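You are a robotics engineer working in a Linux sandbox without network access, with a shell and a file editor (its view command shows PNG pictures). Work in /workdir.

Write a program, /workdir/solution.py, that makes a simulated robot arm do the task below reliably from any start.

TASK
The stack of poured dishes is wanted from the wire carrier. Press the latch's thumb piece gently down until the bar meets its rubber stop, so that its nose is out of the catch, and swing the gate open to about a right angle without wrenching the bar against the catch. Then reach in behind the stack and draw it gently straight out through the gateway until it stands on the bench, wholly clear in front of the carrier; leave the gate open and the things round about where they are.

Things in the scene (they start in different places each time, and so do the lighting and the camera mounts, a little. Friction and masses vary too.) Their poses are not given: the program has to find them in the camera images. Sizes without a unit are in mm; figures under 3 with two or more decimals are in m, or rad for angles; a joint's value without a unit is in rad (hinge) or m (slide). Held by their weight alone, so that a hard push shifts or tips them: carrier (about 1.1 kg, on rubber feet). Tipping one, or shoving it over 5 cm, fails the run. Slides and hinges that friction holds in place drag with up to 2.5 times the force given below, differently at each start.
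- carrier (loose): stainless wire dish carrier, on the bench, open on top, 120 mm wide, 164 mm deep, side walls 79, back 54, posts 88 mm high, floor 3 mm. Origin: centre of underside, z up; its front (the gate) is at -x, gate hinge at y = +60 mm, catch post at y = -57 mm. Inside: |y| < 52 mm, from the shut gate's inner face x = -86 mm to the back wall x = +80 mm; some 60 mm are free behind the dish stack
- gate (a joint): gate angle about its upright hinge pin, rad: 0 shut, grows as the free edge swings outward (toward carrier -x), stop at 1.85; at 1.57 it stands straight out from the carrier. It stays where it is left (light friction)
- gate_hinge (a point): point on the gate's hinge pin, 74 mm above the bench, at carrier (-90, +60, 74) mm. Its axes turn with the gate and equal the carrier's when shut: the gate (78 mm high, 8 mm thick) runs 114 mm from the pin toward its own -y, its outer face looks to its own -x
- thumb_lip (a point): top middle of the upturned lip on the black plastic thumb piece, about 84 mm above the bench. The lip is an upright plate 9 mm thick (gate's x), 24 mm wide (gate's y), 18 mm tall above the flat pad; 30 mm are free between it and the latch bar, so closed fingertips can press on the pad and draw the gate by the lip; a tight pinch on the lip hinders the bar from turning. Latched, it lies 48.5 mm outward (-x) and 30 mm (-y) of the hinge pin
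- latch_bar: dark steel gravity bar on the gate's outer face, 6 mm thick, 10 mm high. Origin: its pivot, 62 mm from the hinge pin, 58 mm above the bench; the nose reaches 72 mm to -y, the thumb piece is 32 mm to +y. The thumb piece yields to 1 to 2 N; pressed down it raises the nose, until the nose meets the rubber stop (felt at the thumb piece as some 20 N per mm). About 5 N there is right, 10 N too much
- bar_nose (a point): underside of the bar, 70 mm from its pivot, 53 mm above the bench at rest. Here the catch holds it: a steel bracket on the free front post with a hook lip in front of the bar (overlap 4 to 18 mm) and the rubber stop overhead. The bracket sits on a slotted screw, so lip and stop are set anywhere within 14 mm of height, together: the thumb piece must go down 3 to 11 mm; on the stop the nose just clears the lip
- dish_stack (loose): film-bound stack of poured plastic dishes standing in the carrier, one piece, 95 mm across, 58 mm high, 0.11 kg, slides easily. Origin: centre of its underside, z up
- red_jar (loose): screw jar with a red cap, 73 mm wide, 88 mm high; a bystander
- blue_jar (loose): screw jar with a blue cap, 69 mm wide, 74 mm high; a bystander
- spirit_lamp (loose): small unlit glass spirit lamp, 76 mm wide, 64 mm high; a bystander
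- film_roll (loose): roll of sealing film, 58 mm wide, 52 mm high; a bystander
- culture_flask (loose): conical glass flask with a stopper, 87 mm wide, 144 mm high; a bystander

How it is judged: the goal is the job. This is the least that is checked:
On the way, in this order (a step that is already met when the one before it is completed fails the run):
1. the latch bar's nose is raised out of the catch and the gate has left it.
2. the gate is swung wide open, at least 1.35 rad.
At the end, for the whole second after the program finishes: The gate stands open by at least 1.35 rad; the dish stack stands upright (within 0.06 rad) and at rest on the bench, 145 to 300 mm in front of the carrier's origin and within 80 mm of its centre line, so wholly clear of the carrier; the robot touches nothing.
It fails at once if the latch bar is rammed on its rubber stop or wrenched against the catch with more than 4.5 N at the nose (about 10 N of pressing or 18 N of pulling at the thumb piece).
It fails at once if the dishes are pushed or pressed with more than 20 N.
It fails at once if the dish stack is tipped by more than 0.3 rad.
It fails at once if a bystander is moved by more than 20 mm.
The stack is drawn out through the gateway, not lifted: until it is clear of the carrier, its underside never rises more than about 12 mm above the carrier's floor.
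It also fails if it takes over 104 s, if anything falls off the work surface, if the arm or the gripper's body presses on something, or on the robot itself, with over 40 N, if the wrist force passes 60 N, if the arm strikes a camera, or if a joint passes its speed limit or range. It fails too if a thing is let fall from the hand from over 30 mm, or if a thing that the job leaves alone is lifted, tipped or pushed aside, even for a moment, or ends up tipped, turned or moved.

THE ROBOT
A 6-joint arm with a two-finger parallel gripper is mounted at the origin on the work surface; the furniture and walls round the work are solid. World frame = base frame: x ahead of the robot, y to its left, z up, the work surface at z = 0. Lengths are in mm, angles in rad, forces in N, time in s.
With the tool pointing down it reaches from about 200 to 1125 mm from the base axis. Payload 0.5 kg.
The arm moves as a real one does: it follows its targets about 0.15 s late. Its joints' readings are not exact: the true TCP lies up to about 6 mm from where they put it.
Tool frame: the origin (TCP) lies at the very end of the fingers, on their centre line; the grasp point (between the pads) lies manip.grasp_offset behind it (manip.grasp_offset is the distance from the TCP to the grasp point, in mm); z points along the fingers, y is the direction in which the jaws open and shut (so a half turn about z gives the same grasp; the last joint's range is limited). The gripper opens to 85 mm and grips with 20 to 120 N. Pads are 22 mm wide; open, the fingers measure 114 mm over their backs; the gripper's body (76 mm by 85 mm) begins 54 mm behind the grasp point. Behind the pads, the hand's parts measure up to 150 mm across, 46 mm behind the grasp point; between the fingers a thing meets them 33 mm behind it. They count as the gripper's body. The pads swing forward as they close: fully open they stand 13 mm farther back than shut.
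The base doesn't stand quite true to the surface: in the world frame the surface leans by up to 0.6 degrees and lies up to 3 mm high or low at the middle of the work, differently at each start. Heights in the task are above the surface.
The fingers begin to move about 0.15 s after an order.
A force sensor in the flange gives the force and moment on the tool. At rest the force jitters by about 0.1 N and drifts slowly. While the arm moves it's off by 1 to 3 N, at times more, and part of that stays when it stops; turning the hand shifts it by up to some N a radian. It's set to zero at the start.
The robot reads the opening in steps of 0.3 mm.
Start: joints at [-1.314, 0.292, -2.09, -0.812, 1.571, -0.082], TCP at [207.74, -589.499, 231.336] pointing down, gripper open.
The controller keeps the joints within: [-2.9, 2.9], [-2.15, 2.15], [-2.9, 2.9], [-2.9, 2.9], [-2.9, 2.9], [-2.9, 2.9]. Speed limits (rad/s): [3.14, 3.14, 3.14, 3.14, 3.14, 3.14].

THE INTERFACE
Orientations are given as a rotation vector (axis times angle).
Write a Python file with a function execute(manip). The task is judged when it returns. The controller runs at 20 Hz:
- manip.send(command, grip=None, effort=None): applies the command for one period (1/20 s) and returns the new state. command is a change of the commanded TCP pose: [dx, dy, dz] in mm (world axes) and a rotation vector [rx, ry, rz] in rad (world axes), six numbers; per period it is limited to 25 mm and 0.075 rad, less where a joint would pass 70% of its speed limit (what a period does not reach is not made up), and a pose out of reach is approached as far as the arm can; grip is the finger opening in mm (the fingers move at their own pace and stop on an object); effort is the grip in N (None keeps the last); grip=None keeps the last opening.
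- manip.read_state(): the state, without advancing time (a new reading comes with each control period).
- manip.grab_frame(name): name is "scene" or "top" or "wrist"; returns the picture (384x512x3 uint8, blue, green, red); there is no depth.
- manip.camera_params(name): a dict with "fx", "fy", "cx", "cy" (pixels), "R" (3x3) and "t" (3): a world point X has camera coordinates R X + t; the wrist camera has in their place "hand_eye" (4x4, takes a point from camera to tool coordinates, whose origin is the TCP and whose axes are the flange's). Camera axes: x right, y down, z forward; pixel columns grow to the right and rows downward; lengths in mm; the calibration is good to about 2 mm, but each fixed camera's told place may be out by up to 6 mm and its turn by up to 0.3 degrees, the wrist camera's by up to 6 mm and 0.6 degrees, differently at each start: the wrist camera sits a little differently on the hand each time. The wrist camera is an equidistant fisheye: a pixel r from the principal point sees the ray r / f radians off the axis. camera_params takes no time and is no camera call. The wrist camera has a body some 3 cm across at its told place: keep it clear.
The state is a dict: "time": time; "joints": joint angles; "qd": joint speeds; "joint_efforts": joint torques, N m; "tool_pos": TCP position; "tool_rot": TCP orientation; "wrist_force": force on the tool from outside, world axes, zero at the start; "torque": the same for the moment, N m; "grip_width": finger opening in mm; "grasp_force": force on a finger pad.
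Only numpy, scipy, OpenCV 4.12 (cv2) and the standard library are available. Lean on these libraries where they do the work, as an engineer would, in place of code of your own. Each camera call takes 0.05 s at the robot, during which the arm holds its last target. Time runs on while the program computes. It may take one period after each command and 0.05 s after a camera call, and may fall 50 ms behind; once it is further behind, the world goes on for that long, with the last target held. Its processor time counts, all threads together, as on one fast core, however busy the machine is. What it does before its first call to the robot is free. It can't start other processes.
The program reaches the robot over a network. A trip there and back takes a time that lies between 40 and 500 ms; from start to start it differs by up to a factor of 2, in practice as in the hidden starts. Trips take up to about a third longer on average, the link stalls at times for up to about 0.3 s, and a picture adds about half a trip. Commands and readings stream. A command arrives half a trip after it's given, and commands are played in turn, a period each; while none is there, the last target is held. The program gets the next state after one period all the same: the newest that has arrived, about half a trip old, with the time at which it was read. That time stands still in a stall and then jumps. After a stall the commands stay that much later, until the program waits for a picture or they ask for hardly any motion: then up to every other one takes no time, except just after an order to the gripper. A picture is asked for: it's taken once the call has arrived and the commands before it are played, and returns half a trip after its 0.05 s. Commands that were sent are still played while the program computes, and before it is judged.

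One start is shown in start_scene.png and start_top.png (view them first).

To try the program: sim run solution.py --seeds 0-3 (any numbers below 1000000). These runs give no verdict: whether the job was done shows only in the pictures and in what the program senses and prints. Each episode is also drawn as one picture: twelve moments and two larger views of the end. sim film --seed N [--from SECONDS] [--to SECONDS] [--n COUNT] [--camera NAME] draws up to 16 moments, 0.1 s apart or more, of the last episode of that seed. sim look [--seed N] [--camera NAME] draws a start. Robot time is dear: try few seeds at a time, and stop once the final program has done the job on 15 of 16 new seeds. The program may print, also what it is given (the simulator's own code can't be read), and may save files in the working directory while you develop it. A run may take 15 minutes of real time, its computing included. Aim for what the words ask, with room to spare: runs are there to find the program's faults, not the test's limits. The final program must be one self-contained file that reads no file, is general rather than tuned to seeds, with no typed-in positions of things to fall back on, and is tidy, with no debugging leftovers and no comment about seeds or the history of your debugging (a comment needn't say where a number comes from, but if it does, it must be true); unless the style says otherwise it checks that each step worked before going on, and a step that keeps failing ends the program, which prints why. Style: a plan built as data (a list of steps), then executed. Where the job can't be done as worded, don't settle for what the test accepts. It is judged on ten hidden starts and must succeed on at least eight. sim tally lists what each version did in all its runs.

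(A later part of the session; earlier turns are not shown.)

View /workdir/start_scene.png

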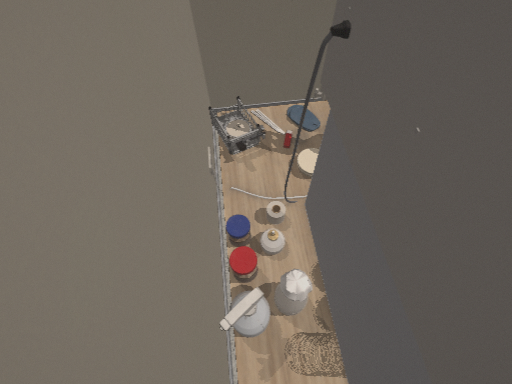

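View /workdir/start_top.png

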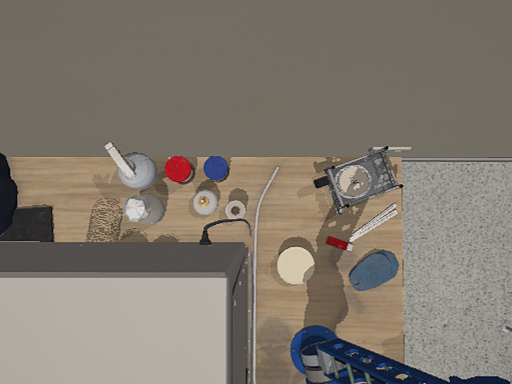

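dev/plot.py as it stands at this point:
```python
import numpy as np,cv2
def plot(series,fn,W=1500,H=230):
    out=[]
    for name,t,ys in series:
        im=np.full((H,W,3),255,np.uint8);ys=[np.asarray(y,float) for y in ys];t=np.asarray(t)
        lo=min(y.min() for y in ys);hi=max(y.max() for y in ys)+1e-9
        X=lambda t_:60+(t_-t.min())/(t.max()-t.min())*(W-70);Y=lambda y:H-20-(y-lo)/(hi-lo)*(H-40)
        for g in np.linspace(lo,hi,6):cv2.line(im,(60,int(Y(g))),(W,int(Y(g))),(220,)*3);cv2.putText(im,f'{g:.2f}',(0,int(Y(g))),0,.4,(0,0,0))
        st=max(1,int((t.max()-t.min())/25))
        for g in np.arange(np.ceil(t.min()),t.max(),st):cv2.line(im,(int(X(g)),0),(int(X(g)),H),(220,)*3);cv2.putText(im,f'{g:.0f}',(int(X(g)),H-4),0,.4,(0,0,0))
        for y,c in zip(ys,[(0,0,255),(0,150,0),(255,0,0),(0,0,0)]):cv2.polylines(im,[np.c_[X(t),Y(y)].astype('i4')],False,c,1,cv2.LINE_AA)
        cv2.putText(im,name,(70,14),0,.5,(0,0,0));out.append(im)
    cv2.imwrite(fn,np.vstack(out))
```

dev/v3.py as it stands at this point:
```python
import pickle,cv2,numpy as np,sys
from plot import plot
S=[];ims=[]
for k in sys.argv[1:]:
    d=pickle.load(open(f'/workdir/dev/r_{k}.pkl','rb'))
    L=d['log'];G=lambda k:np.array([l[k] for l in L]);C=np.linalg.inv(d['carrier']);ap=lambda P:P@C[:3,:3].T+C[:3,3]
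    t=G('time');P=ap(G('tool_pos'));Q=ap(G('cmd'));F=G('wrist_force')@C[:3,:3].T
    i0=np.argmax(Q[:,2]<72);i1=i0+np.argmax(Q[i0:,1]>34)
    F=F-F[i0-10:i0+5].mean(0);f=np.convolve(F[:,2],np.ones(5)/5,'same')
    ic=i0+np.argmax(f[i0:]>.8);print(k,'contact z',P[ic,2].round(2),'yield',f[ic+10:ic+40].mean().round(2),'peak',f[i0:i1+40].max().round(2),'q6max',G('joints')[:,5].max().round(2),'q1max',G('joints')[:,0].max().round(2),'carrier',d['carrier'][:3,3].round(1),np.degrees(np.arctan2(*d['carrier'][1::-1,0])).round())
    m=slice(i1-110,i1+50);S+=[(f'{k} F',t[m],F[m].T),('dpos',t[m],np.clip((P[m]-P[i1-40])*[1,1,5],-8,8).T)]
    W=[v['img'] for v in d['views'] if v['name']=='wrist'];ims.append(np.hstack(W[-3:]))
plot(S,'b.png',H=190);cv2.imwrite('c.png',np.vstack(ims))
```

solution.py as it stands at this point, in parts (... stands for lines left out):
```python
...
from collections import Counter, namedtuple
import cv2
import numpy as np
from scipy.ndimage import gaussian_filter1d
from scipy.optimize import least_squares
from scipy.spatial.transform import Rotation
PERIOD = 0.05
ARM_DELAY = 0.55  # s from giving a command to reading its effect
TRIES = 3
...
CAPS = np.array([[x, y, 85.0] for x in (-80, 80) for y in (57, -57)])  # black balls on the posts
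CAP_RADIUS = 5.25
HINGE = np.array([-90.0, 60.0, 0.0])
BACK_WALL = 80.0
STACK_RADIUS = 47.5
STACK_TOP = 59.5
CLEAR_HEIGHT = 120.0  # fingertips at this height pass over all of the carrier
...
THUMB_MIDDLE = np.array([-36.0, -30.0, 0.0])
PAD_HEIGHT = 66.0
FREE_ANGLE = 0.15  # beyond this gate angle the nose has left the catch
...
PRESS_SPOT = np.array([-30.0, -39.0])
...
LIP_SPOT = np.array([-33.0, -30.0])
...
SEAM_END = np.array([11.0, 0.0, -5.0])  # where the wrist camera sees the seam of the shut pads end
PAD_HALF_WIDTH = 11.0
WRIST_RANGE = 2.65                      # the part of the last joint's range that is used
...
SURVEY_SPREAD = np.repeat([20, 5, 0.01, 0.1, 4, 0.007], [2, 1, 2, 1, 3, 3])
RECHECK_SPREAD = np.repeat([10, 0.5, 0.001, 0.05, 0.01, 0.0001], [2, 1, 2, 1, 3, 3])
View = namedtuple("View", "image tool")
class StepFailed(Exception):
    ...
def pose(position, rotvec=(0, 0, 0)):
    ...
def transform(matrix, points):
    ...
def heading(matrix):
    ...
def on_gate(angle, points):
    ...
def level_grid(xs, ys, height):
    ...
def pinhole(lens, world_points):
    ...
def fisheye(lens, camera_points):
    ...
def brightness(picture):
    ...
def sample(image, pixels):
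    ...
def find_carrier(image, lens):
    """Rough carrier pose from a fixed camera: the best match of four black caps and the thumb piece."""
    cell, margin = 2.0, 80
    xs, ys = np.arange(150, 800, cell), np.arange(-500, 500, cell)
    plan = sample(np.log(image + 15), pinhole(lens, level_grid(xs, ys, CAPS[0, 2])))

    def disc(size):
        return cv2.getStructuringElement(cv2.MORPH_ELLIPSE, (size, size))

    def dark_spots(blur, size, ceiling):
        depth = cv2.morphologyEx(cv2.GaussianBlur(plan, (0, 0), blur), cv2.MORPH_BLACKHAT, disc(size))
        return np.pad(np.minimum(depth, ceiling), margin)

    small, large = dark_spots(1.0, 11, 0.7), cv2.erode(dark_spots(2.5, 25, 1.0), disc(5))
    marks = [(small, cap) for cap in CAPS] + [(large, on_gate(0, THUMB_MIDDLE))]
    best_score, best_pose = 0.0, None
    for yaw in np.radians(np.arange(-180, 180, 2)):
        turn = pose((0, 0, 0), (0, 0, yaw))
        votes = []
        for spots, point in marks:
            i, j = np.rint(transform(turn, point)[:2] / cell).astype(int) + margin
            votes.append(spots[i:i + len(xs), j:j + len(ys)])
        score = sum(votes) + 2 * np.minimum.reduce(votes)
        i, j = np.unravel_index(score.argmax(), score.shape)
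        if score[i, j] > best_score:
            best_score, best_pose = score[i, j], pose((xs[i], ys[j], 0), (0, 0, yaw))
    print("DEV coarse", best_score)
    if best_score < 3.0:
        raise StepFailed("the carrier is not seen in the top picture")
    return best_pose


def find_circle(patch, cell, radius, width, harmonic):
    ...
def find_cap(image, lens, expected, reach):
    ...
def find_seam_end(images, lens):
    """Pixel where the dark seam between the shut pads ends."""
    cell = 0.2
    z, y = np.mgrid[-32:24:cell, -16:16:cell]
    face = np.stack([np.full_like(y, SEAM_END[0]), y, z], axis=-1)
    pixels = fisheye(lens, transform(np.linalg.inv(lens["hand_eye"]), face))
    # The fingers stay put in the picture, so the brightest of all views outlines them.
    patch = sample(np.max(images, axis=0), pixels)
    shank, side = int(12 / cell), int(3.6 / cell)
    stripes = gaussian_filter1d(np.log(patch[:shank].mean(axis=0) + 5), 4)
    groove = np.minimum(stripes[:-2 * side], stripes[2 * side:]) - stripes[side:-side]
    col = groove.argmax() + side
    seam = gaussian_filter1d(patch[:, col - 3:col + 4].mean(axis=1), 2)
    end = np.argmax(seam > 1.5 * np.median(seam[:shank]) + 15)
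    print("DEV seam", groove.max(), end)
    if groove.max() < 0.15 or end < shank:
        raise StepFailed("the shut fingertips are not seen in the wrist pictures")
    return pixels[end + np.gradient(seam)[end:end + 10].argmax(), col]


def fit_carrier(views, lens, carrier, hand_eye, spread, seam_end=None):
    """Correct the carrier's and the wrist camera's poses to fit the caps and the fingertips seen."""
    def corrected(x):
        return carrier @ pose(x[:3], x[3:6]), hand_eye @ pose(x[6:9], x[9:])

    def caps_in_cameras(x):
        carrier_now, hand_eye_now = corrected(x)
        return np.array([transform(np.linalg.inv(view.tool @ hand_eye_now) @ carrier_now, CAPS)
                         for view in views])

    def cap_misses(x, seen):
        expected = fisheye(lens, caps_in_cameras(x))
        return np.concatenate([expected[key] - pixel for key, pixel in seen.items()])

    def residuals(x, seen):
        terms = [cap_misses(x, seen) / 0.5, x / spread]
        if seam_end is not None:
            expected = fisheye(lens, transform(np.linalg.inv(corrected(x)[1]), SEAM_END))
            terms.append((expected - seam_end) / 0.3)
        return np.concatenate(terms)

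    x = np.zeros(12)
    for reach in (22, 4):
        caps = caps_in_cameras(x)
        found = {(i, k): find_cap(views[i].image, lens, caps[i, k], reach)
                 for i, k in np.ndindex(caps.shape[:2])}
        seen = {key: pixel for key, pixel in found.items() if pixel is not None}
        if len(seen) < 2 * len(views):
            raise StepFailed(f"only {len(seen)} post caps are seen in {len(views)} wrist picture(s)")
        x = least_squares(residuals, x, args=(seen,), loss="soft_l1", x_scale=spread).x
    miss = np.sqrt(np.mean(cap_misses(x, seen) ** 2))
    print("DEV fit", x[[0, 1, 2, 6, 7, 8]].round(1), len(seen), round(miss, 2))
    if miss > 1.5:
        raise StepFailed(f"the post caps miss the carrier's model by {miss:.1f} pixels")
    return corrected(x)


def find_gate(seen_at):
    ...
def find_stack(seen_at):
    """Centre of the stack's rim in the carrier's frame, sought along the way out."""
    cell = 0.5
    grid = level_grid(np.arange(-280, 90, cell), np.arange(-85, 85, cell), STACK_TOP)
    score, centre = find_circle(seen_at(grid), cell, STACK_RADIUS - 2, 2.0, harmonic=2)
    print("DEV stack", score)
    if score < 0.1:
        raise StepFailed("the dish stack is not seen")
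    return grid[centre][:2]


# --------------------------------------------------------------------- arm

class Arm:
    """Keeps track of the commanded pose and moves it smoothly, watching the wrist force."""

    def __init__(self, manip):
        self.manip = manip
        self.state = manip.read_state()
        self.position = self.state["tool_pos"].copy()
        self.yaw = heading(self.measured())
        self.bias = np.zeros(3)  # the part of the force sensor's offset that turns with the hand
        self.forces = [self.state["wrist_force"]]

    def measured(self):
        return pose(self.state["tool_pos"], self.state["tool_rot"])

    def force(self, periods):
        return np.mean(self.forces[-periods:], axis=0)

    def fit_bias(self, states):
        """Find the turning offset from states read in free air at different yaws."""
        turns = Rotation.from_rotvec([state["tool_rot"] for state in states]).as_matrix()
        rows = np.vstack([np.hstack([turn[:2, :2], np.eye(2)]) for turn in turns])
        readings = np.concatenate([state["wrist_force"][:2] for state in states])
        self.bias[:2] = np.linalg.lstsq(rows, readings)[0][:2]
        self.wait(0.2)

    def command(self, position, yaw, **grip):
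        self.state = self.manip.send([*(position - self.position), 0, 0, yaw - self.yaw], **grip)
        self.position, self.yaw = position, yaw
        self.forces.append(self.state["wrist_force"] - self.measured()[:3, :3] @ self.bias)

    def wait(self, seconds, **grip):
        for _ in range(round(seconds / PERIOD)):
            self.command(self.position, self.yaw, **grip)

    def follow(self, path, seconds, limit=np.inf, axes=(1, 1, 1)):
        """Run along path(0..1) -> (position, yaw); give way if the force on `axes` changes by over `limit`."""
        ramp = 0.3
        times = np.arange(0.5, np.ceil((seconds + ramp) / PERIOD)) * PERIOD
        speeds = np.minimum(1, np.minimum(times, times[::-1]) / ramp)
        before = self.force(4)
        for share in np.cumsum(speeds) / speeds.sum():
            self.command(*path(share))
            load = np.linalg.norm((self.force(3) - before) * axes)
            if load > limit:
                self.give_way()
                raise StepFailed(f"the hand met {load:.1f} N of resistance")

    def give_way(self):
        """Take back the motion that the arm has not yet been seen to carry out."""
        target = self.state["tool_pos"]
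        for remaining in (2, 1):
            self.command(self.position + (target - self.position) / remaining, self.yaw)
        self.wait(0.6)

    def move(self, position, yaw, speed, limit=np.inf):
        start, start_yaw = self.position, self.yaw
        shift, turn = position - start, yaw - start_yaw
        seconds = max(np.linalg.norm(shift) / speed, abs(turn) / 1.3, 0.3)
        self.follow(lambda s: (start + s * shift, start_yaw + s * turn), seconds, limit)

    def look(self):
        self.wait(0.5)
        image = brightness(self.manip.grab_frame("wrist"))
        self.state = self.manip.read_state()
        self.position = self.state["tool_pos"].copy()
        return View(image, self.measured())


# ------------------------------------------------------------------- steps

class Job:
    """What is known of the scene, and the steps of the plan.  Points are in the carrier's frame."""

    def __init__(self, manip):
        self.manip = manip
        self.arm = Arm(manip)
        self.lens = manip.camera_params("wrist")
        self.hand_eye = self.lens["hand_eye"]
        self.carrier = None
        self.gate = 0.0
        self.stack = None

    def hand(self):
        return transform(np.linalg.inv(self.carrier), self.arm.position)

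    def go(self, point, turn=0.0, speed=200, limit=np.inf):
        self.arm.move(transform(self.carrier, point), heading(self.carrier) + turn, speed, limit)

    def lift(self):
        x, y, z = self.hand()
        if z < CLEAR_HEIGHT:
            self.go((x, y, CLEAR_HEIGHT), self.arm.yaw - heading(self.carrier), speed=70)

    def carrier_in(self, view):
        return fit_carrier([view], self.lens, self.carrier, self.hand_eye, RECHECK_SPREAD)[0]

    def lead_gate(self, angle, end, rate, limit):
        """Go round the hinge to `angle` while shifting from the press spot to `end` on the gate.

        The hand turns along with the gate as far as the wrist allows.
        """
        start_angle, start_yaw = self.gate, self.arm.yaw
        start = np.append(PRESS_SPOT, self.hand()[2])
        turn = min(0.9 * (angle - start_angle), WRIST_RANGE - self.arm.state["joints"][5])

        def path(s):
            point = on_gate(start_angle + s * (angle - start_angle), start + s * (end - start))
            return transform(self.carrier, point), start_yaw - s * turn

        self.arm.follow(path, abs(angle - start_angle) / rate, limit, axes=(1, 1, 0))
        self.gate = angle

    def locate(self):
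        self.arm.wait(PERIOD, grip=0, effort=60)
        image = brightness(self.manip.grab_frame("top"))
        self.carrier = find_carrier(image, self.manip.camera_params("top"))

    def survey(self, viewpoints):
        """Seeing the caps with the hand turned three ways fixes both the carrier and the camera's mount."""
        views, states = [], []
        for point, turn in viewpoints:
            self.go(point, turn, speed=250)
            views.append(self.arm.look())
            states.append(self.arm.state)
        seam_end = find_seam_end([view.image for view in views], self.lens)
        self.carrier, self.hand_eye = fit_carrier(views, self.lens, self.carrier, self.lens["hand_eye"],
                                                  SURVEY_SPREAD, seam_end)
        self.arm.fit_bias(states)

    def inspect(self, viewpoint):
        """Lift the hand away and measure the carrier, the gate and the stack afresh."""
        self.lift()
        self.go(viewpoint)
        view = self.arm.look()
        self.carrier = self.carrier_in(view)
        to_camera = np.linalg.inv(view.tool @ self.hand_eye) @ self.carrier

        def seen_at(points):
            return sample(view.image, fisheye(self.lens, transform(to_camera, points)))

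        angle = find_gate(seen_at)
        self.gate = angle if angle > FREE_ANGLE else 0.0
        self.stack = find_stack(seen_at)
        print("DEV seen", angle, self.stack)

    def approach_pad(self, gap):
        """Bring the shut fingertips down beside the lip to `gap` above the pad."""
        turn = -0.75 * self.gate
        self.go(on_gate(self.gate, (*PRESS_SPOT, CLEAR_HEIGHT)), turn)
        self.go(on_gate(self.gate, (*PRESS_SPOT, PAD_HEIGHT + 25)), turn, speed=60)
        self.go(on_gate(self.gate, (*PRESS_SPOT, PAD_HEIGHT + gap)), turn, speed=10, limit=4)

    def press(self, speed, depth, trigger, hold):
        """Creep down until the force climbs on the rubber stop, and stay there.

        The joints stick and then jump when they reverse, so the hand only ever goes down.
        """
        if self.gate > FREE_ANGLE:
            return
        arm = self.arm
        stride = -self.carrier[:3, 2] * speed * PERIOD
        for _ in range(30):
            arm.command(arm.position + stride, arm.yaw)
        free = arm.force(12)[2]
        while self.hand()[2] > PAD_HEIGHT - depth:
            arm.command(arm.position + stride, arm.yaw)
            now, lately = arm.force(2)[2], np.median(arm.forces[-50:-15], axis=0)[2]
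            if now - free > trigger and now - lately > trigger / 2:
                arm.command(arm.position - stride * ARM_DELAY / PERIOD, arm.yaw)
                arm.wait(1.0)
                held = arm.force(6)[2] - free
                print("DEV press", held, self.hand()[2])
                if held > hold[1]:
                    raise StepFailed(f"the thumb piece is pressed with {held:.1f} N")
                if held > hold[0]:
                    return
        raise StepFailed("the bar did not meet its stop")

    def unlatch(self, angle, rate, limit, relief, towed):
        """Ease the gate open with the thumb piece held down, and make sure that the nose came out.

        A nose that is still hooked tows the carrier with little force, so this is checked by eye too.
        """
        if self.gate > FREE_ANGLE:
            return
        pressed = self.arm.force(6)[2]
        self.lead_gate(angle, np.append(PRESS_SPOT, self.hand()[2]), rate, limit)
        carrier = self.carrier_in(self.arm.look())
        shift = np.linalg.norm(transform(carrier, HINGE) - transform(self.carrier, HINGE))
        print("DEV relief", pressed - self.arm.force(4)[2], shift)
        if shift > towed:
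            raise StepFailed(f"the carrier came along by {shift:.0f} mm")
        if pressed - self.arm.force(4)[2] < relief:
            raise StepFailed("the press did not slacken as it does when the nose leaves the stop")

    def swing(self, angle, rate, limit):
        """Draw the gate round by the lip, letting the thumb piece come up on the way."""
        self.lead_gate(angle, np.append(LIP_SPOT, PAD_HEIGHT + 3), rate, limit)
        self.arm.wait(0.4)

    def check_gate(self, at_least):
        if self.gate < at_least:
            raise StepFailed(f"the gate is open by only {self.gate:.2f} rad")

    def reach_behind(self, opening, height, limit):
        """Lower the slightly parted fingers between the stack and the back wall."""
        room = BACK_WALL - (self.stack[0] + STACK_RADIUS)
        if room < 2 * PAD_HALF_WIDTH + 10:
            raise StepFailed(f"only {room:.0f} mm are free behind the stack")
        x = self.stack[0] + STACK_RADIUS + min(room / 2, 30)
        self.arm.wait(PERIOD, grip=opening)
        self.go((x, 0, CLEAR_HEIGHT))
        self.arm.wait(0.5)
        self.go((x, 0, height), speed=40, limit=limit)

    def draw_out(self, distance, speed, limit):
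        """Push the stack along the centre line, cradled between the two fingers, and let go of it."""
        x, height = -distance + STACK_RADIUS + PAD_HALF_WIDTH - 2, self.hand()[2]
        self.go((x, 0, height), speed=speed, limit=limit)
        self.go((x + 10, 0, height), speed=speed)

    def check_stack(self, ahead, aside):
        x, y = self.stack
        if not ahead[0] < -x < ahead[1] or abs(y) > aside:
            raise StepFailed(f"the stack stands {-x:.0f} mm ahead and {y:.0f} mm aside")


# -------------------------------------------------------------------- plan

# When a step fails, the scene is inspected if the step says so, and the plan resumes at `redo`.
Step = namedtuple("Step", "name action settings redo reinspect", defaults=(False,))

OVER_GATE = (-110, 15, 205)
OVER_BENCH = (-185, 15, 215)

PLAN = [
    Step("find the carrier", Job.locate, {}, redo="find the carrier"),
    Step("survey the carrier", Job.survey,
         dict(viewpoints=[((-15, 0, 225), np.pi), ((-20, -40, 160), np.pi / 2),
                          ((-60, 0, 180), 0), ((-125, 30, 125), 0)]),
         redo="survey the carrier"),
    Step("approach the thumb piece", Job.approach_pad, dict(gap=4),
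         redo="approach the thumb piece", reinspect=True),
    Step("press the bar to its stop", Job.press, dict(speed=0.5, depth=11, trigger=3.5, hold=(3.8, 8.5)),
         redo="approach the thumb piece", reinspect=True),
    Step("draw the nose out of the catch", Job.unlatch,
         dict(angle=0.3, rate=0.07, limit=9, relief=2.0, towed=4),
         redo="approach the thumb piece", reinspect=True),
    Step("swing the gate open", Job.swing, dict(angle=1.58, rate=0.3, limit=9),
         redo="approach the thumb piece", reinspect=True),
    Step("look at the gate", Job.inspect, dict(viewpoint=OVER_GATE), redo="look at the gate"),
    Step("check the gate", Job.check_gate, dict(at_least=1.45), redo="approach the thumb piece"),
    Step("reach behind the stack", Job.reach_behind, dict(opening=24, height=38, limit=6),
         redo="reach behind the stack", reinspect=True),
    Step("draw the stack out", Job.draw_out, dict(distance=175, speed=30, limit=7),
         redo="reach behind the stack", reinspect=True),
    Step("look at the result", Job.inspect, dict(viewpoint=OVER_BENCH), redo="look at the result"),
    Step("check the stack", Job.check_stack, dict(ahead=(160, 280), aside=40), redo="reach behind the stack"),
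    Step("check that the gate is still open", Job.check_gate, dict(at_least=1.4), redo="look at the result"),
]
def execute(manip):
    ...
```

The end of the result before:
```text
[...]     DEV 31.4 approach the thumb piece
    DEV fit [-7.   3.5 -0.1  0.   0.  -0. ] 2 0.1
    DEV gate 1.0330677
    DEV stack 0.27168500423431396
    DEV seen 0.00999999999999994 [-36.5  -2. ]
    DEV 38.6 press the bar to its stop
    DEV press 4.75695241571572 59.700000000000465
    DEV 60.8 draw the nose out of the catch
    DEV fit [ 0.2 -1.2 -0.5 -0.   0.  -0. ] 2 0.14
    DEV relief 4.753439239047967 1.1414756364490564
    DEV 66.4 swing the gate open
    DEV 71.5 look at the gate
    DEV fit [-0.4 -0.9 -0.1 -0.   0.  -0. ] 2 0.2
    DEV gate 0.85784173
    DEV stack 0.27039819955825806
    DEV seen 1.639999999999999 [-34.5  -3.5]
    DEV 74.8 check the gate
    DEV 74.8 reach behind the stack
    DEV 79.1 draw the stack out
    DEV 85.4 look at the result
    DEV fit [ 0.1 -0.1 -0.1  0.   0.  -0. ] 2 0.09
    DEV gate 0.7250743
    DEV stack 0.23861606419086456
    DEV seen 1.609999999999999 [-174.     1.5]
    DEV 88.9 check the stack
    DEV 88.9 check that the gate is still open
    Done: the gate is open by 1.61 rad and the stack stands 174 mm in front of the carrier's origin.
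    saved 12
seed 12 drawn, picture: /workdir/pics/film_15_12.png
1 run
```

```bash
cd /workdir; python3 - <<'E'
s=open('solution.py').read()
def rep(a,b):
    global s
    assert s.count(a)==1,a
    s=s.replace(a,b)
def between(a,b,new):
    global s
    i=s.index(a);j=s.index(b,i);s=s[:i]+new+s[j:]
between("    shank, side =","def fit_carrier",'''    side = int(3.6 / cell)
    level = cv2.blur(np.log(patch + 5), (11, int(16 / cell) + 1))
    groove = np.minimum(level[:, :-2 * side], level[:, 2 * side:]) - level[:, side:-side]
    _, depth, _, (col, row) = cv2.minMaxLoc(groove)
    col += side
    seam = gaussian_filter1d(patch[row:, col - 3:col + 4].mean(axis=1), 2)
    end = np.argmax(seam > 1.5 * seam[0] + 15)
    if depth < 0.25 or end == 0:
        raise StepFailed("the shut fingertips are not seen in the wrist pictures")
    return pixels[row + end + np.gradient(seam)[end:end + 10].argmax(), col]


''')
rep("np.mgrid[-32:24:cell, -16:16:cell]","np.mgrid[-48:28:cell, -18:18:cell]")
rep("(22, 4)","(25, 4)")
s=''.join(l for l in s.splitlines(True) if 'print("DEV' not in l)
open('solution.py','w').write(s)
E
cat > dev/t_rob.py <<'E'
import sys,pickle;sys.path.insert(0,'/workdir')
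from solution import *
rng=np.random.default_rng(0)
for k in (0,1,2,3,4,5,6):
    d=pickle.load(open(f'/workdir/dev/r_{k}.pkl','rb'));V=[v for v in d['views'] if v['name']=='wrist'][:4];p=V[0]['p']
    r=find_carrier(brightness(d['views'][0]['img']),d['views'][0]['p'])
    W=[View(brightness(v['img']),pose(v['state']['tool_pos'],v['state']['tool_rot'])) for v in V]
    se=find_seam_end([w.image for w in W],p);c,h=fit_carrier(W,p,r,p['hand_eye'],SURVEY_SPREAD,se);E=[];S=[]
    for i in range(6):
        u=rng.normal(size=(3,3));u/=np.linalg.norm(u,axis=1,keepdims=True)
        if i<2:u[0]=[0,(-1)**i,0];u[1]=[-(-1)**i,0,0]
        q=dict(p,hand_eye=h@pose(6.5*u[0],.0105*u[1]));g=(1,1,.6,.6,1.3,1)[i]
        W2=[View(np.clip(w.image*g,0,255),w.tool) for w in W]
        s2=find_seam_end([w.image for w in W2],q);S.append(np.abs(s2-se).max())
        c2,_=fit_carrier(W2,q,pose(c[:3,3]+12*u[2]*[1,1,.4],(0,0,heading(c)+.03*u[2,0])),q['hand_eye'],SURVEY_SPREAD,s2)
        E.append(transform(np.linalg.inv(c)@c2,[-120,21,66])-[-120,21,66])
    print(k,se.round(1),np.round(max(S),2),'worst press-spot error',np.abs(E).max(0).round(1))
E
python3 dev/t_rob.py; sed -n '225,500p' solution.py
```

```text
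0 [296.  233.6] 0.48 worst press-spot error [0.1 0.2 0.9]
1 [293.5 234.5] 0.4 worst press-spot error [0.1 0.3 0.9]
2 [293.3 228.5] 0.28 worst press-spot error [0.2 0.7 0.7]
3 [284.3 231.5] 18.0 worst press-spot error [ 0.1  4.9 16.2]
4 [289.1 228.5] 0.53 worst press-spot error [0.1 0.3 1.2]
5 [292.4 226.6] 0.38 worst press-spot error [0.1 0.2 0.8]
6 [294.5 233.8] 0.77 worst press-spot error [0.2 0.3 1.4]
    offsets = np.arange(-15.5, 16)
    strip = level_grid(np.arange(-36, -16), THUMB_MIDDLE[1] + offsets, PAD_HEIGHT)
    angles = np.arange(-0.1, 1.95, 0.01)
    profiles = np.log([seen_at(on_gate(angle, strip)).mean(axis=0) + 5 for angle in angles])
    beside = np.minimum(profiles[:, offsets < -12].mean(axis=1), profiles[:, offsets > 12].mean(axis=1))
    contrast = beside - profiles[:, np.abs(offsets) < 12].mean(axis=1)
    if contrast.max() < 0.2:
        raise StepFailed("the thumb piece is not seen")
    return angles[contrast.argmax()]


def find_stack(seen_at):
    """Centre of the stack's rim in the carrier's frame, sought along the way out."""
    cell = 0.5
    grid = level_grid(np.arange(-280, 90, cell), np.arange(-85, 85, cell), STACK_TOP)
    score, centre = find_circle(seen_at(grid), cell, STACK_RADIUS - 2, 2.0, harmonic=2)
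    if score < 0.1:
        raise StepFailed("the dish stack is not seen")
    return grid[centre][:2]


# --------------------------------------------------------------------- arm

class Arm:
    """Keeps track of the commanded pose and moves it smoothly, watching the wrist force."""

    def __init__(self, manip):
        self.manip = manip
        self.state = manip.read_state()
        self.position = self.state["tool_pos"].copy()
        self.yaw = heading(self.measured())
        self.bias = np.zeros(3)  # the part of the force sensor's offset that turns with the hand
        self.forces = [self.state["wrist_force"]]

    def measured(self):
        return pose(self.state["tool_pos"], self.state["tool_rot"])

    def force(self, periods):
        return np.mean(self.forces[-periods:], axis=0)

    def fit_bias(self, states):
        """Find the turning offset from states read in free air at different yaws."""
        turns = Rotation.from_rotvec([state["tool_rot"] for state in states]).as_matrix()
        rows = np.vstack([np.hstack([turn[:2, :2], np.eye(2)]) for turn in turns])
        readings = np.concatenate([state["wrist_force"][:2] for state in states])
        self.bias[:2] = np.linalg.lstsq(rows, readings)[0][:2]
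        self.wait(0.2)

    def command(self, position, yaw, **grip):
        self.state = self.manip.send([*(position - self.position), 0, 0, yaw - self.yaw], **grip)
        self.position, self.yaw = position, yaw
        self.forces.append(self.state["wrist_force"] - self.measured()[:3, :3] @ self.bias)

    def wait(self, seconds, **grip):
        for _ in range(round(seconds / PERIOD)):
            self.command(self.position, self.yaw, **grip)

    def follow(self, path, seconds, limit=np.inf, axes=(1, 1, 1)):
        """Run along path(0..1) -> (position, yaw); give way if the force on `axes` changes by over `limit`."""
        ramp = 0.3
        times = np.arange(0.5, np.ceil((seconds + ramp) / PERIOD)) * PERIOD
        speeds = np.minimum(1, np.minimum(times, times[::-1]) / ramp)
        before = self.force(4)
        for share in np.cumsum(speeds) / speeds.sum():
            self.command(*path(share))
            load = np.linalg.norm((self.force(3) - before) * axes)
            if load > limit:
                self.give_way()
                raise StepFailed(f"the hand met {load:.1f} N of resistance")

    def give_way(self):
        """Take back the motion that the arm has not yet been seen to carry out."""
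        target = self.state["tool_pos"]
        for remaining in (2, 1):
            self.command(self.position + (target - self.position) / remaining, self.yaw)
        self.wait(0.6)

    def move(self, position, yaw, speed, limit=np.inf):
        start, start_yaw = self.position, self.yaw
        shift, turn = position - start, yaw - start_yaw
        seconds = max(np.linalg.norm(shift) / speed, abs(turn) / 1.3, 0.3)
        self.follow(lambda s: (start + s * shift, start_yaw + s * turn), seconds, limit)

    def look(self):
        self.wait(0.5)
        image = brightness(self.manip.grab_frame("wrist"))
        self.state = self.manip.read_state()
        self.position = self.state["tool_pos"].copy()
        return View(image, self.measured())


# ------------------------------------------------------------------- steps

class Job:
    """What is known of the scene, and the steps of the plan.  Points are in the carrier's frame."""

    def __init__(self, manip):
        self.manip = manip
        self.arm = Arm(manip)
        self.lens = manip.camera_params("wrist")
        self.hand_eye = self.lens["hand_eye"]
        self.carrier = None
        self.gate = 0.0
        self.stack = None

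    def hand(self):
        return transform(np.linalg.inv(self.carrier), self.arm.position)

    def go(self, point, turn=0.0, speed=200, limit=np.inf):
        self.arm.move(transform(self.carrier, point), heading(self.carrier) + turn, speed, limit)

    def lift(self):
        x, y, z = self.hand()
        if z < CLEAR_HEIGHT:
            self.go((x, y, CLEAR_HEIGHT), self.arm.yaw - heading(self.carrier), speed=70)

    def carrier_in(self, view):
        return fit_carrier([view], self.lens, self.carrier, self.hand_eye, RECHECK_SPREAD)[0]

    def lead_gate(self, angle, end, rate, limit):
        """Go round the hinge to `angle` while shifting from the press spot to `end` on the gate.

        The hand turns along with the gate as far as the wrist allows.
        """
        start_angle, start_yaw = self.gate, self.arm.yaw
        start = np.append(PRESS_SPOT, self.hand()[2])
        turn = min(0.9 * (angle - start_angle), WRIST_RANGE - self.arm.state["joints"][5])

        def path(s):
            point = on_gate(start_angle + s * (angle - start_angle), start + s * (end - start))
            return transform(self.carrier, point), start_yaw - s * turn

        self.arm.follow(path, abs(angle - start_angle) / rate, limit, axes=(1, 1, 0))
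        self.gate = angle

    def locate(self):
        self.arm.wait(PERIOD, grip=0, effort=60)
        image = brightness(self.manip.grab_frame("top"))
        self.carrier = find_carrier(image, self.manip.camera_params("top"))

    def survey(self, viewpoints):
        """Seeing the caps with the hand turned three ways fixes both the carrier and the camera's mount."""
        views, states = [], []
        for point, turn in viewpoints:
            self.go(point, turn, speed=250)
            views.append(self.arm.look())
            states.append(self.arm.state)
        seam_end = find_seam_end([view.image for view in views], self.lens)
        self.carrier, self.hand_eye = fit_carrier(views, self.lens, self.carrier, self.lens["hand_eye"],
                                                  SURVEY_SPREAD, seam_end)
        self.arm.fit_bias(states)

    def inspect(self, viewpoint):
        """Lift the hand away and measure the carrier, the gate and the stack afresh."""
        self.lift()
        self.go(viewpoint)
        view = self.arm.look()
        self.carrier = self.carrier_in(view)
        to_camera = np.linalg.inv(view.tool @ self.hand_eye) @ self.carrier

        def seen_at(points):
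            return sample(view.image, fisheye(self.lens, transform(to_camera, points)))

        angle = find_gate(seen_at)
        self.gate = angle if angle > FREE_ANGLE else 0.0
        self.stack = find_stack(seen_at)

    def approach_pad(self, gap):
        """Bring the shut fingertips down beside the lip to `gap` above the pad."""
        turn = -0.75 * self.gate
        self.go(on_gate(self.gate, (*PRESS_SPOT, CLEAR_HEIGHT)), turn)
        self.go(on_gate(self.gate, (*PRESS_SPOT, PAD_HEIGHT + 25)), turn, speed=60)
        self.go(on_gate(self.gate, (*PRESS_SPOT, PAD_HEIGHT + gap)), turn, speed=10, limit=4)

    def press(self, speed, depth, trigger, hold):
        """Creep down until the force climbs on the rubber stop, and stay there.

        The joints stick and then jump when they reverse, so the hand only ever goes down.
        """
        if self.gate > FREE_ANGLE:
            return
        arm = self.arm
        stride = -self.carrier[:3, 2] * speed * PERIOD
        for _ in range(30):
            arm.command(arm.position + stride, arm.yaw)
        free = arm.force(12)[2]
        while self.hand()[2] > PAD_HEIGHT - depth:
            arm.command(arm.position + stride, arm.yaw)
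            now, lately = arm.force(2)[2], np.median(arm.forces[-50:-15], axis=0)[2]
            if now - free > trigger and now - lately > trigger / 2:
                arm.command(arm.position - stride * ARM_DELAY / PERIOD, arm.yaw)
                arm.wait(1.0)
                held = arm.force(6)[2] - free
                if held > hold[1]:
                    raise StepFailed(f"the thumb piece is pressed with {held:.1f} N")
                if held > hold[0]:
                    return
        raise StepFailed("the bar did not meet its stop")

    def unlatch(self, angle, rate, limit, relief, towed):
        """Ease the gate open with the thumb piece held down, and make sure that the nose came out.

        A nose that is still hooked tows the carrier with little force, so this is checked by eye too.
        """
        if self.gate > FREE_ANGLE:
            return
        pressed = self.arm.force(6)[2]
        self.lead_gate(angle, np.append(PRESS_SPOT, self.hand()[2]), rate, limit)
        carrier = self.carrier_in(self.arm.look())
        shift = np.linalg.norm(transform(carrier, HINGE) - transform(self.carrier, HINGE))
        if shift > towed:
            raise StepFailed(f"the carrier came along by {shift:.0f} mm")
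        if pressed - self.arm.force(4)[2] < relief:
            raise StepFailed("the press did not slacken as it does when the nose leaves the stop")

    def swing(self, angle, rate, limit):
        """Draw the gate round by the lip, letting the thumb piece come up on the way."""
        self.lead_gate(angle, np.append(LIP_SPOT, PAD_HEIGHT + 3), rate, limit)
        self.arm.wait(0.4)

    def check_gate(self, at_least):
        if self.gate < at_least:
            raise StepFailed(f"the gate is open by only {self.gate:.2f} rad")

    def reach_behind(self, opening, height, limit):
        """Lower the slightly parted fingers between the stack and the back wall."""
        room = BACK_WALL - (self.stack[0] + STACK_RADIUS)
        if room < 2 * PAD_HALF_WIDTH + 10:
            raise StepFailed(f"only {room:.0f} mm are free behind the stack")
        x = self.stack[0] + STACK_RADIUS + min(room / 2, 30)
        self.arm.wait(PERIOD, grip=opening)
        self.go((x, 0, CLEAR_HEIGHT))
        self.arm.wait(0.5)
        self.go((x, 0, height), speed=40, limit=limit)

    def draw_out(self, distance, speed, limit):
        """Push the stack along the centre line, cradled between the two fingers, and let go of it."""
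        x, height = -distance + STACK_RADIUS + PAD_HALF_WIDTH - 2, self.hand()[2]
        self.go((x, 0, height), speed=speed, limit=limit)
        self.go((x + 10, 0, height), speed=speed)

    def check_stack(self, ahead, aside):
        x, y = self.stack
        if not ahead[0] < -x < ahead[1] or abs(y) > aside:
            raise StepFailed(f"the stack stands {-x:.0f} mm ahead and {y:.0f} mm aside")


# -------------------------------------------------------------------- plan

# When a step fails, the scene is inspected if the step says so, and the plan resumes at `redo`.
Step = namedtuple("Step", "name action settings redo reinspect", defaults=(False,))

OVER_GATE = (-110, 15, 205)
OVER_BENCH = (-185, 15, 215)

PLAN = [
    Step("find the carrier", Job.locate, {}, redo="find the carrier"),
    Step("survey the carrier", Job.survey,
         dict(viewpoints=[((-15, 0, 225), np.pi), ((-20, -40, 160), np.pi / 2),
                          ((-60, 0, 180), 0), ((-125, 30, 125), 0)]),
         redo="survey the carrier"),
    Step("approach the thumb piece", Job.approach_pad, dict(gap=4),
         redo="approach the thumb piece", reinspect=True),
    Step("press the bar to its stop", Job.press, dict(speed=0.5, depth=11, trigger=3.5, hold=(3.8, 8.5)),
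         redo="approach the thumb piece", reinspect=True),
    Step("draw the nose out of the catch", Job.unlatch,
         dict(angle=0.3, rate=0.07, limit=9, relief=2.0, towed=4),
         redo="approach the thumb piece", reinspect=True),
    Step("swing the gate open", Job.swing, dict(angle=1.58, rate=0.3, limit=9),
         redo="approach the thumb piece", reinspect=True),
    Step("look at the gate", Job.inspect, dict(viewpoint=OVER_GATE), redo="look at the gate"),
    Step("check the gate", Job.check_gate, dict(at_least=1.45), redo="approach the thumb piece"),
    Step("reach behind the stack", Job.reach_behind, dict(opening=24, height=38, limit=6),
         redo="reach behind the stack", reinspect=True),
    Step("draw the stack out", Job.draw_out, dict(distance=175, speed=30, limit=7),
         redo="reach behind the stack", reinspect=True),
```

```bash
cd /workdir; cat > dev/t_seam.py <<'E'
import sys,pickle;sys.path.insert(0,'/workdir')
from solution import *
out=[]
for k in (0,1,2,3,4,5,6):
    d=pickle.load(open(f'/workdir/dev/r_{k}.pkl','rb'));V=[v for v in d['views'] if v['name']=='wrist'][:4];p=V[0]['p']
    z,y=np.mgrid[-65:28:.2,-22:22:.2];px=fisheye(p,transform(np.linalg.inv(p['hand_eye']),np.stack([y*0+11,y,z],-1)))
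    I=[brightness(v['img']) for v in V]
    out.append(np.vstack([np.clip(sample(f(I,axis=0),px)*1.8,0,255) for f in (np.max,np.median)]))
cv2.imwrite('/workdir/dev/a.png',np.hstack(out).astype('u1'))
E
python3 dev/t_seam.py
```

View /workdir/dev/a.png

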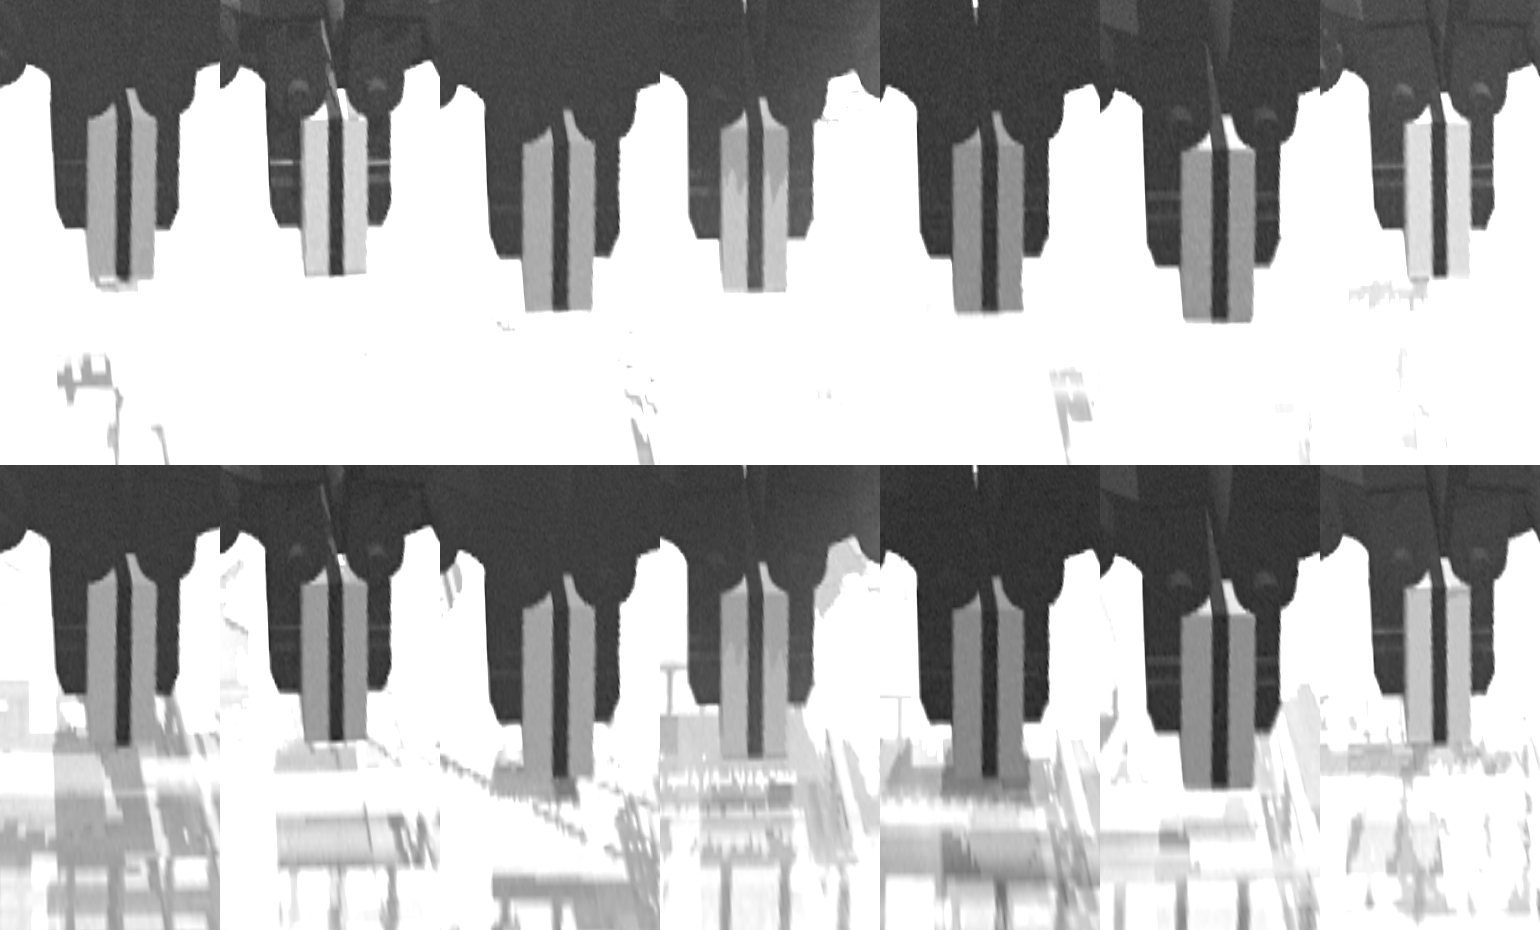

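```bash
cd /workdir; python3 - <<'E'
s=open('solution.py').read()
def rep(a,b):
    global s
    assert s.count(a)==1,a
    s=s.replace(a,b)
rep('''    side = int(3.6 / cell)
    level = cv2.blur(np.log(patch + 5), (11, int(16 / cell) + 1))
    groove = np.minimum(level[:, :-2 * side], level[:, 2 * side:]) - level[:, side:-side]
''','''    # The seam is a narrow dark groove with the same grey on both sides.
    side = round(2.6 / cell)
    level = cv2.blur(np.log(patch + 5), (11, round(16 / cell) + 1))
    left, right = level[:, :-2 * side], level[:, 2 * side:]
    groove = np.minimum(left, right) - level[:, side:-side] - np.abs(left - right)
''')
rep('''    return corrected(x)
''','''    mount_error = np.linalg.norm(x[6:9])
    if mount_error > 11:
        raise StepFailed(f"the fit puts the wrist camera {mount_error:.0f} mm from its told place")
    return corrected(x)
''')
rep('''    Step("check that the gate is still open"''','''    Step("confirm that the gate is open"''')
rep('Step("check the gate"','Step("confirm the swing"');rep('Step("check the stack"','Step("confirm that the stack is out"')
open('solution.py','w').write(s)
E
sed -i 's/range(6)/range(12)/; s/1.3,1)\[i\]/1.3,1)[i%6]/' dev/t_rob.py; python3 dev/t_rob.py; python3 -m pyflakes solution.py 2>&1 | head -3; awk 'length>110' solution.py; grep -n DEV solution.py
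```

```text
0 [296.  233.6] 0.5 worst press-spot error [0.1 0.4 1.4]
1 [293.5 234.5] 0.28 worst press-spot error [0.2 0.6 1. ]
2 [293.3 228.5] 0.55 worst press-spot error [0.3 0.6 1.2]
3 [284.3 231.5] 0.59 worst press-spot error [0.2 0.4 1.1]
4 [289.1 228.5] 0.54 worst press-spot error [0.1 0.4 1.8]
5 [292.8 226.6] 0.73 worst press-spot error [0.2 0.4 0.8]
6 [294.5 233.8] 0.55 worst press-spot error [0.2 0.6 1.1]
        """Run along path(0..1) -> (position, yaw); give way if the force on `axes` changes by over `limit`."""
    Step("confirm that the stack is out", Job.check_stack, dict(ahead=(160, 280), aside=40), redo="reach behind the stack"),
```

```bash
cd /workdir; python3 - <<'E'
s=open('solution.py').read()
s=s.replace('"""Run along path(0..1) -> (position, yaw); give way if the force on `axes` changes by over `limit`."""','"""Run along path(0..1) -> (position, yaw); give way if the force on `axes` grows by `limit`."""')
s=s.replace('aside=40), redo=','aside=40),\n         redo=')
open('solution.py','w').write(s)
E
sim run solution.py --seeds 100-103
```

```text
seed 100: ran (68.47 s, 1.27 s of it while the program computed)
  peaks (forces smoothed over 0.04 s; joint_speed as a share of its limit): {'wrist_N': 6.05, 'joint_speed': 0.4}
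  printed:
    Could not look at the result: the thumb piece is not seen.
    Could not look at the result: the thumb piece is not seen.
    Could not look at the result: the thumb piece is not seen.
    Giving up after 3 tries.
seed 101: ran (71.92 s, 1.25 s of it while the program computed)
  peaks (forces smoothed over 0.04 s; joint_speed as a share of its limit): {'wrist_N': 6.42, 'joint_speed': 0.41}
  printed:
    Done: the gate is open by 1.58 rad and the stack stands 176 mm in front of the carrier's origin.
seed 102: ran (70.4 s, 1.23 s of it while the program computed)
  peaks (forces smoothed over 0.04 s; joint_speed as a share of its limit): {'wrist_N': 6.24, 'joint_speed': 0.4}
  printed:
    Done: the gate is open by 1.63 rad and the stack stands 172 mm in front of the carrier's origin.
seed 103: ran (67.05 s, 1.29 s of it while the program computed)
  peaks (forces smoothed over 0.04 s; joint_speed as a share of its limit): {'wrist_N': 5.65, 'joint_speed': 0.42}
  printed:
    Done: the gate is open by 1.66 rad and the stack stands 172 mm in front of the carrier's origin.
seed 100 drawn, picture: /workdir/pics/film_19_100.png
seed 101 drawn, picture: /workdir/pics/film_19_101.png
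seed 102 drawn, picture: /workdir/pics/film_19_102.png
seed 103 drawn, picture: /workdir/pics/film_19_103.png
4 run
```

View /workdir/pics/film_19_100.png

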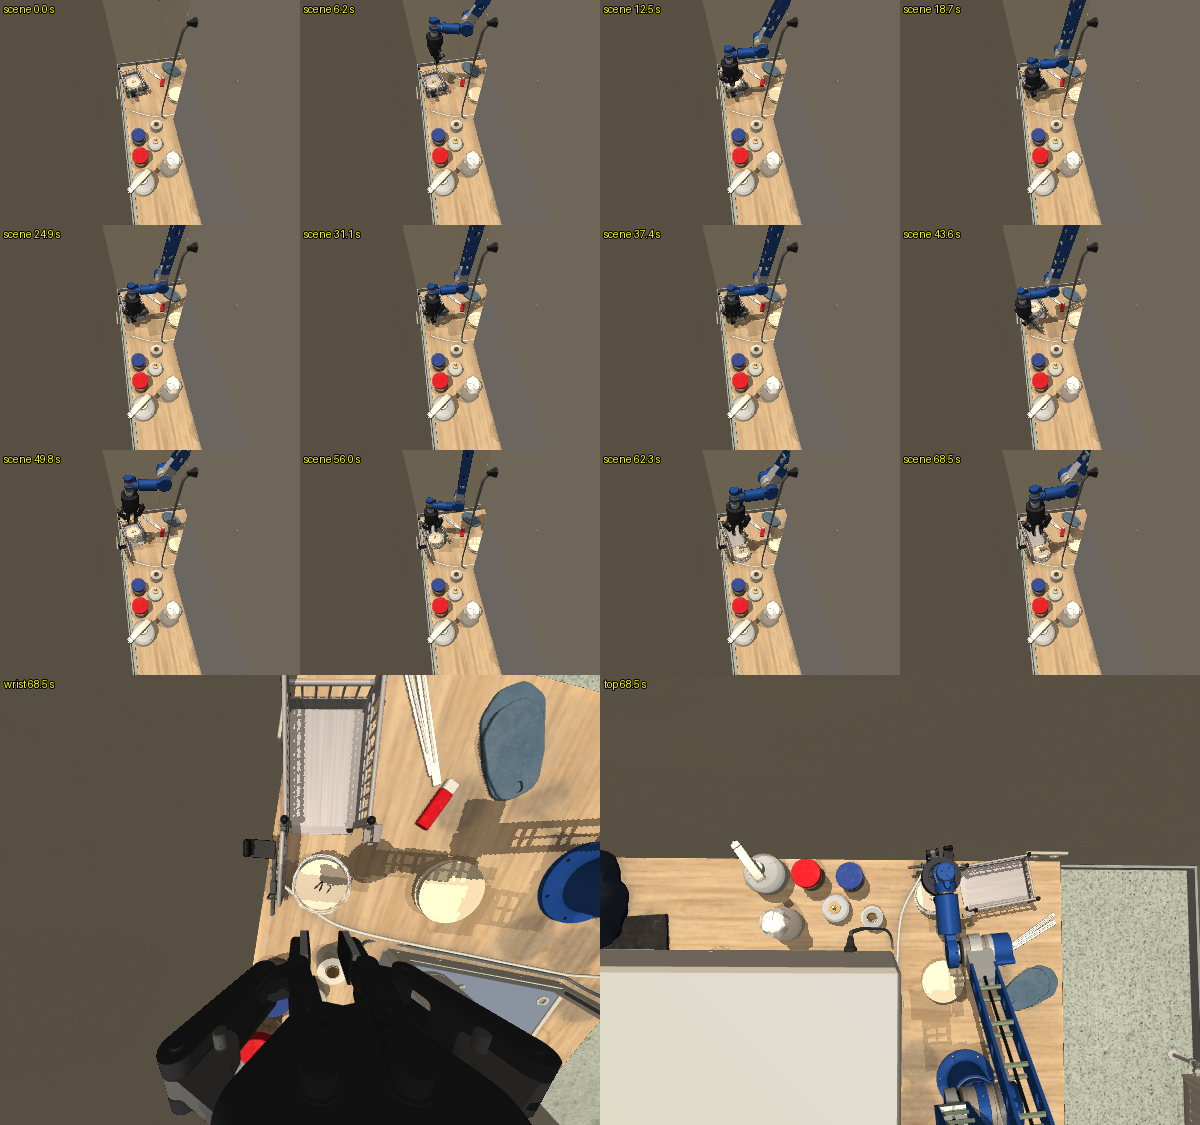

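```bash
cd /workdir; cat > dev/mkset.py <<'E'
import sys,pickle;sys.path.insert(0,'/workdir')
from solution import *
S=[]
for k in (0,1,2,3,4,5,6,8,9,10,12):
    d=pickle.load(open(f'/workdir/dev/r_{k}.pkl','rb'));V=[v for v in d['views'] if v['name']=='wrist'];p=V[0]['p']
    for v in ([V[2]] if k<7 else [])+V[4:]:
        w=View(brightness(v['img']),pose(v['state']['tool_pos'],v['state']['tool_rot']))
        if w.tool[2,3]<150:continue
        c=fit_carrier([w],p,d['carrier'],d['hand_eye'],RECHECK_SPREAD)[0];S.append((f'r{k}',w.image,p,np.linalg.inv(w.tool@d['hand_eye'])@c))
for s in (100,101,102,103):
    im=cv2.resize(cv2.imread(f'/workdir/pics/film_19_{s}.png')[675:,:600],(512,384),interpolation=cv2.INTER_AREA)
    w=View(brightness(im),pose((-185,15,215),(np.pi,0,0)));c=fit_carrier([w],p,np.eye(4),p['hand_eye'],RECHECK_SPREAD*np.r_[1,1,10,np.ones(9)])[0]
    S.append((f's{s}',w.image,p,np.linalg.inv(w.tool@p['hand_eye'])@c))
pickle.dump(S,open('/workdir/dev/set.pkl','wb'));print(len(S))
E
python3 dev/mkset.py
cat > dev/t_gate.py <<'E'
import sys,pickle;sys.path.insert(0,'/workdir');sys.path.insert(0,'/workdir/dev')
from solution import *
from plot import plot
angles=np.arange(-.1,1.95,.01);out=[]
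for name,img,p,M in pickle.load(open('/workdir/dev/set.pkl','rb')):
    seen=lambda P:sample(img,fisheye(p,transform(M,P)))
    off=np.arange(-15.5,16)
    def dark(strip):
        pr=np.log([seen(on_gate(a,strip)).mean(0)+5 for a in angles])
        return np.minimum(pr[:,off<-12].mean(1),pr[:,off>12].mean(1))-pr[:,abs(off)<12].mean(1)
    pad=dark(level_grid(np.arange(-36,-16),-30+off,66));lip=dark(level_grid(np.arange(-50,-42),-30+off,80))
    rail=level_grid(np.arange(-7,8),np.arange(-108,-20),74)
    pr=np.log([seen(on_gate(a,rail)).mean(1)+5 for a in angles]);st=abs(np.diff(pr,axis=1));r=np.minimum(st[:,:7].sum(1),st[:,7:].sum(1))
    r=gaussian_filter1d(r,1.5)
    tot=pad+lip+r
    def rep(x):
        i=x.argmax();return f'{angles[i]:5.2f} {x[i]:.2f}/{x[abs(angles-angles[i])>.25].max():5.2f}'
    print(name.ljust(5),'pad',rep(pad),' lip',rep(lip),' rail',rep(r),' sum',rep(tot))
E
python3 dev/t_gate.py
```

```text
Traceback (most recent call last):
  File "/workdir/dev/mkset.py", line 12, in <module>
    w=View(brightness(im),pose((-185,15,215),(np.pi,0,0)));c=fit_carrier([w],p,np.eye(4),p['hand_eye'],RECHECK_SPREAD*np.r_[1,1,10,np.ones(9)])[0]
                                                             ~~~~~~~~~~~^^^^^^^^^^^^^^^^^^^^^^^^^^^^^^^^^^^^^^^^^^^^^^^^^^^^^^^^^^^^^^^^^^^^^^^
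  File "/workdir/solution.py", line 214, in fit_carrier
    raise StepFailed(f"only {len(seen)} post caps are seen in {len(views)} wrist picture(s)")
solution.StepFailed: only 0 post caps are seen in 1 wrist picture(s)
Traceback (most recent call last):
  File "/workdir/dev/t_gate.py", line 5, in <module>
    for name,img,p,M in pickle.load(open('/workdir/dev/set.pkl','rb')):
                                    ~~~~^^^^^^^^^^^^^^^^^^^^^^^^^^^^^
FileNotFoundError: [Errno 2] No such file or directory: '/workdir/dev/set.pkl'
```

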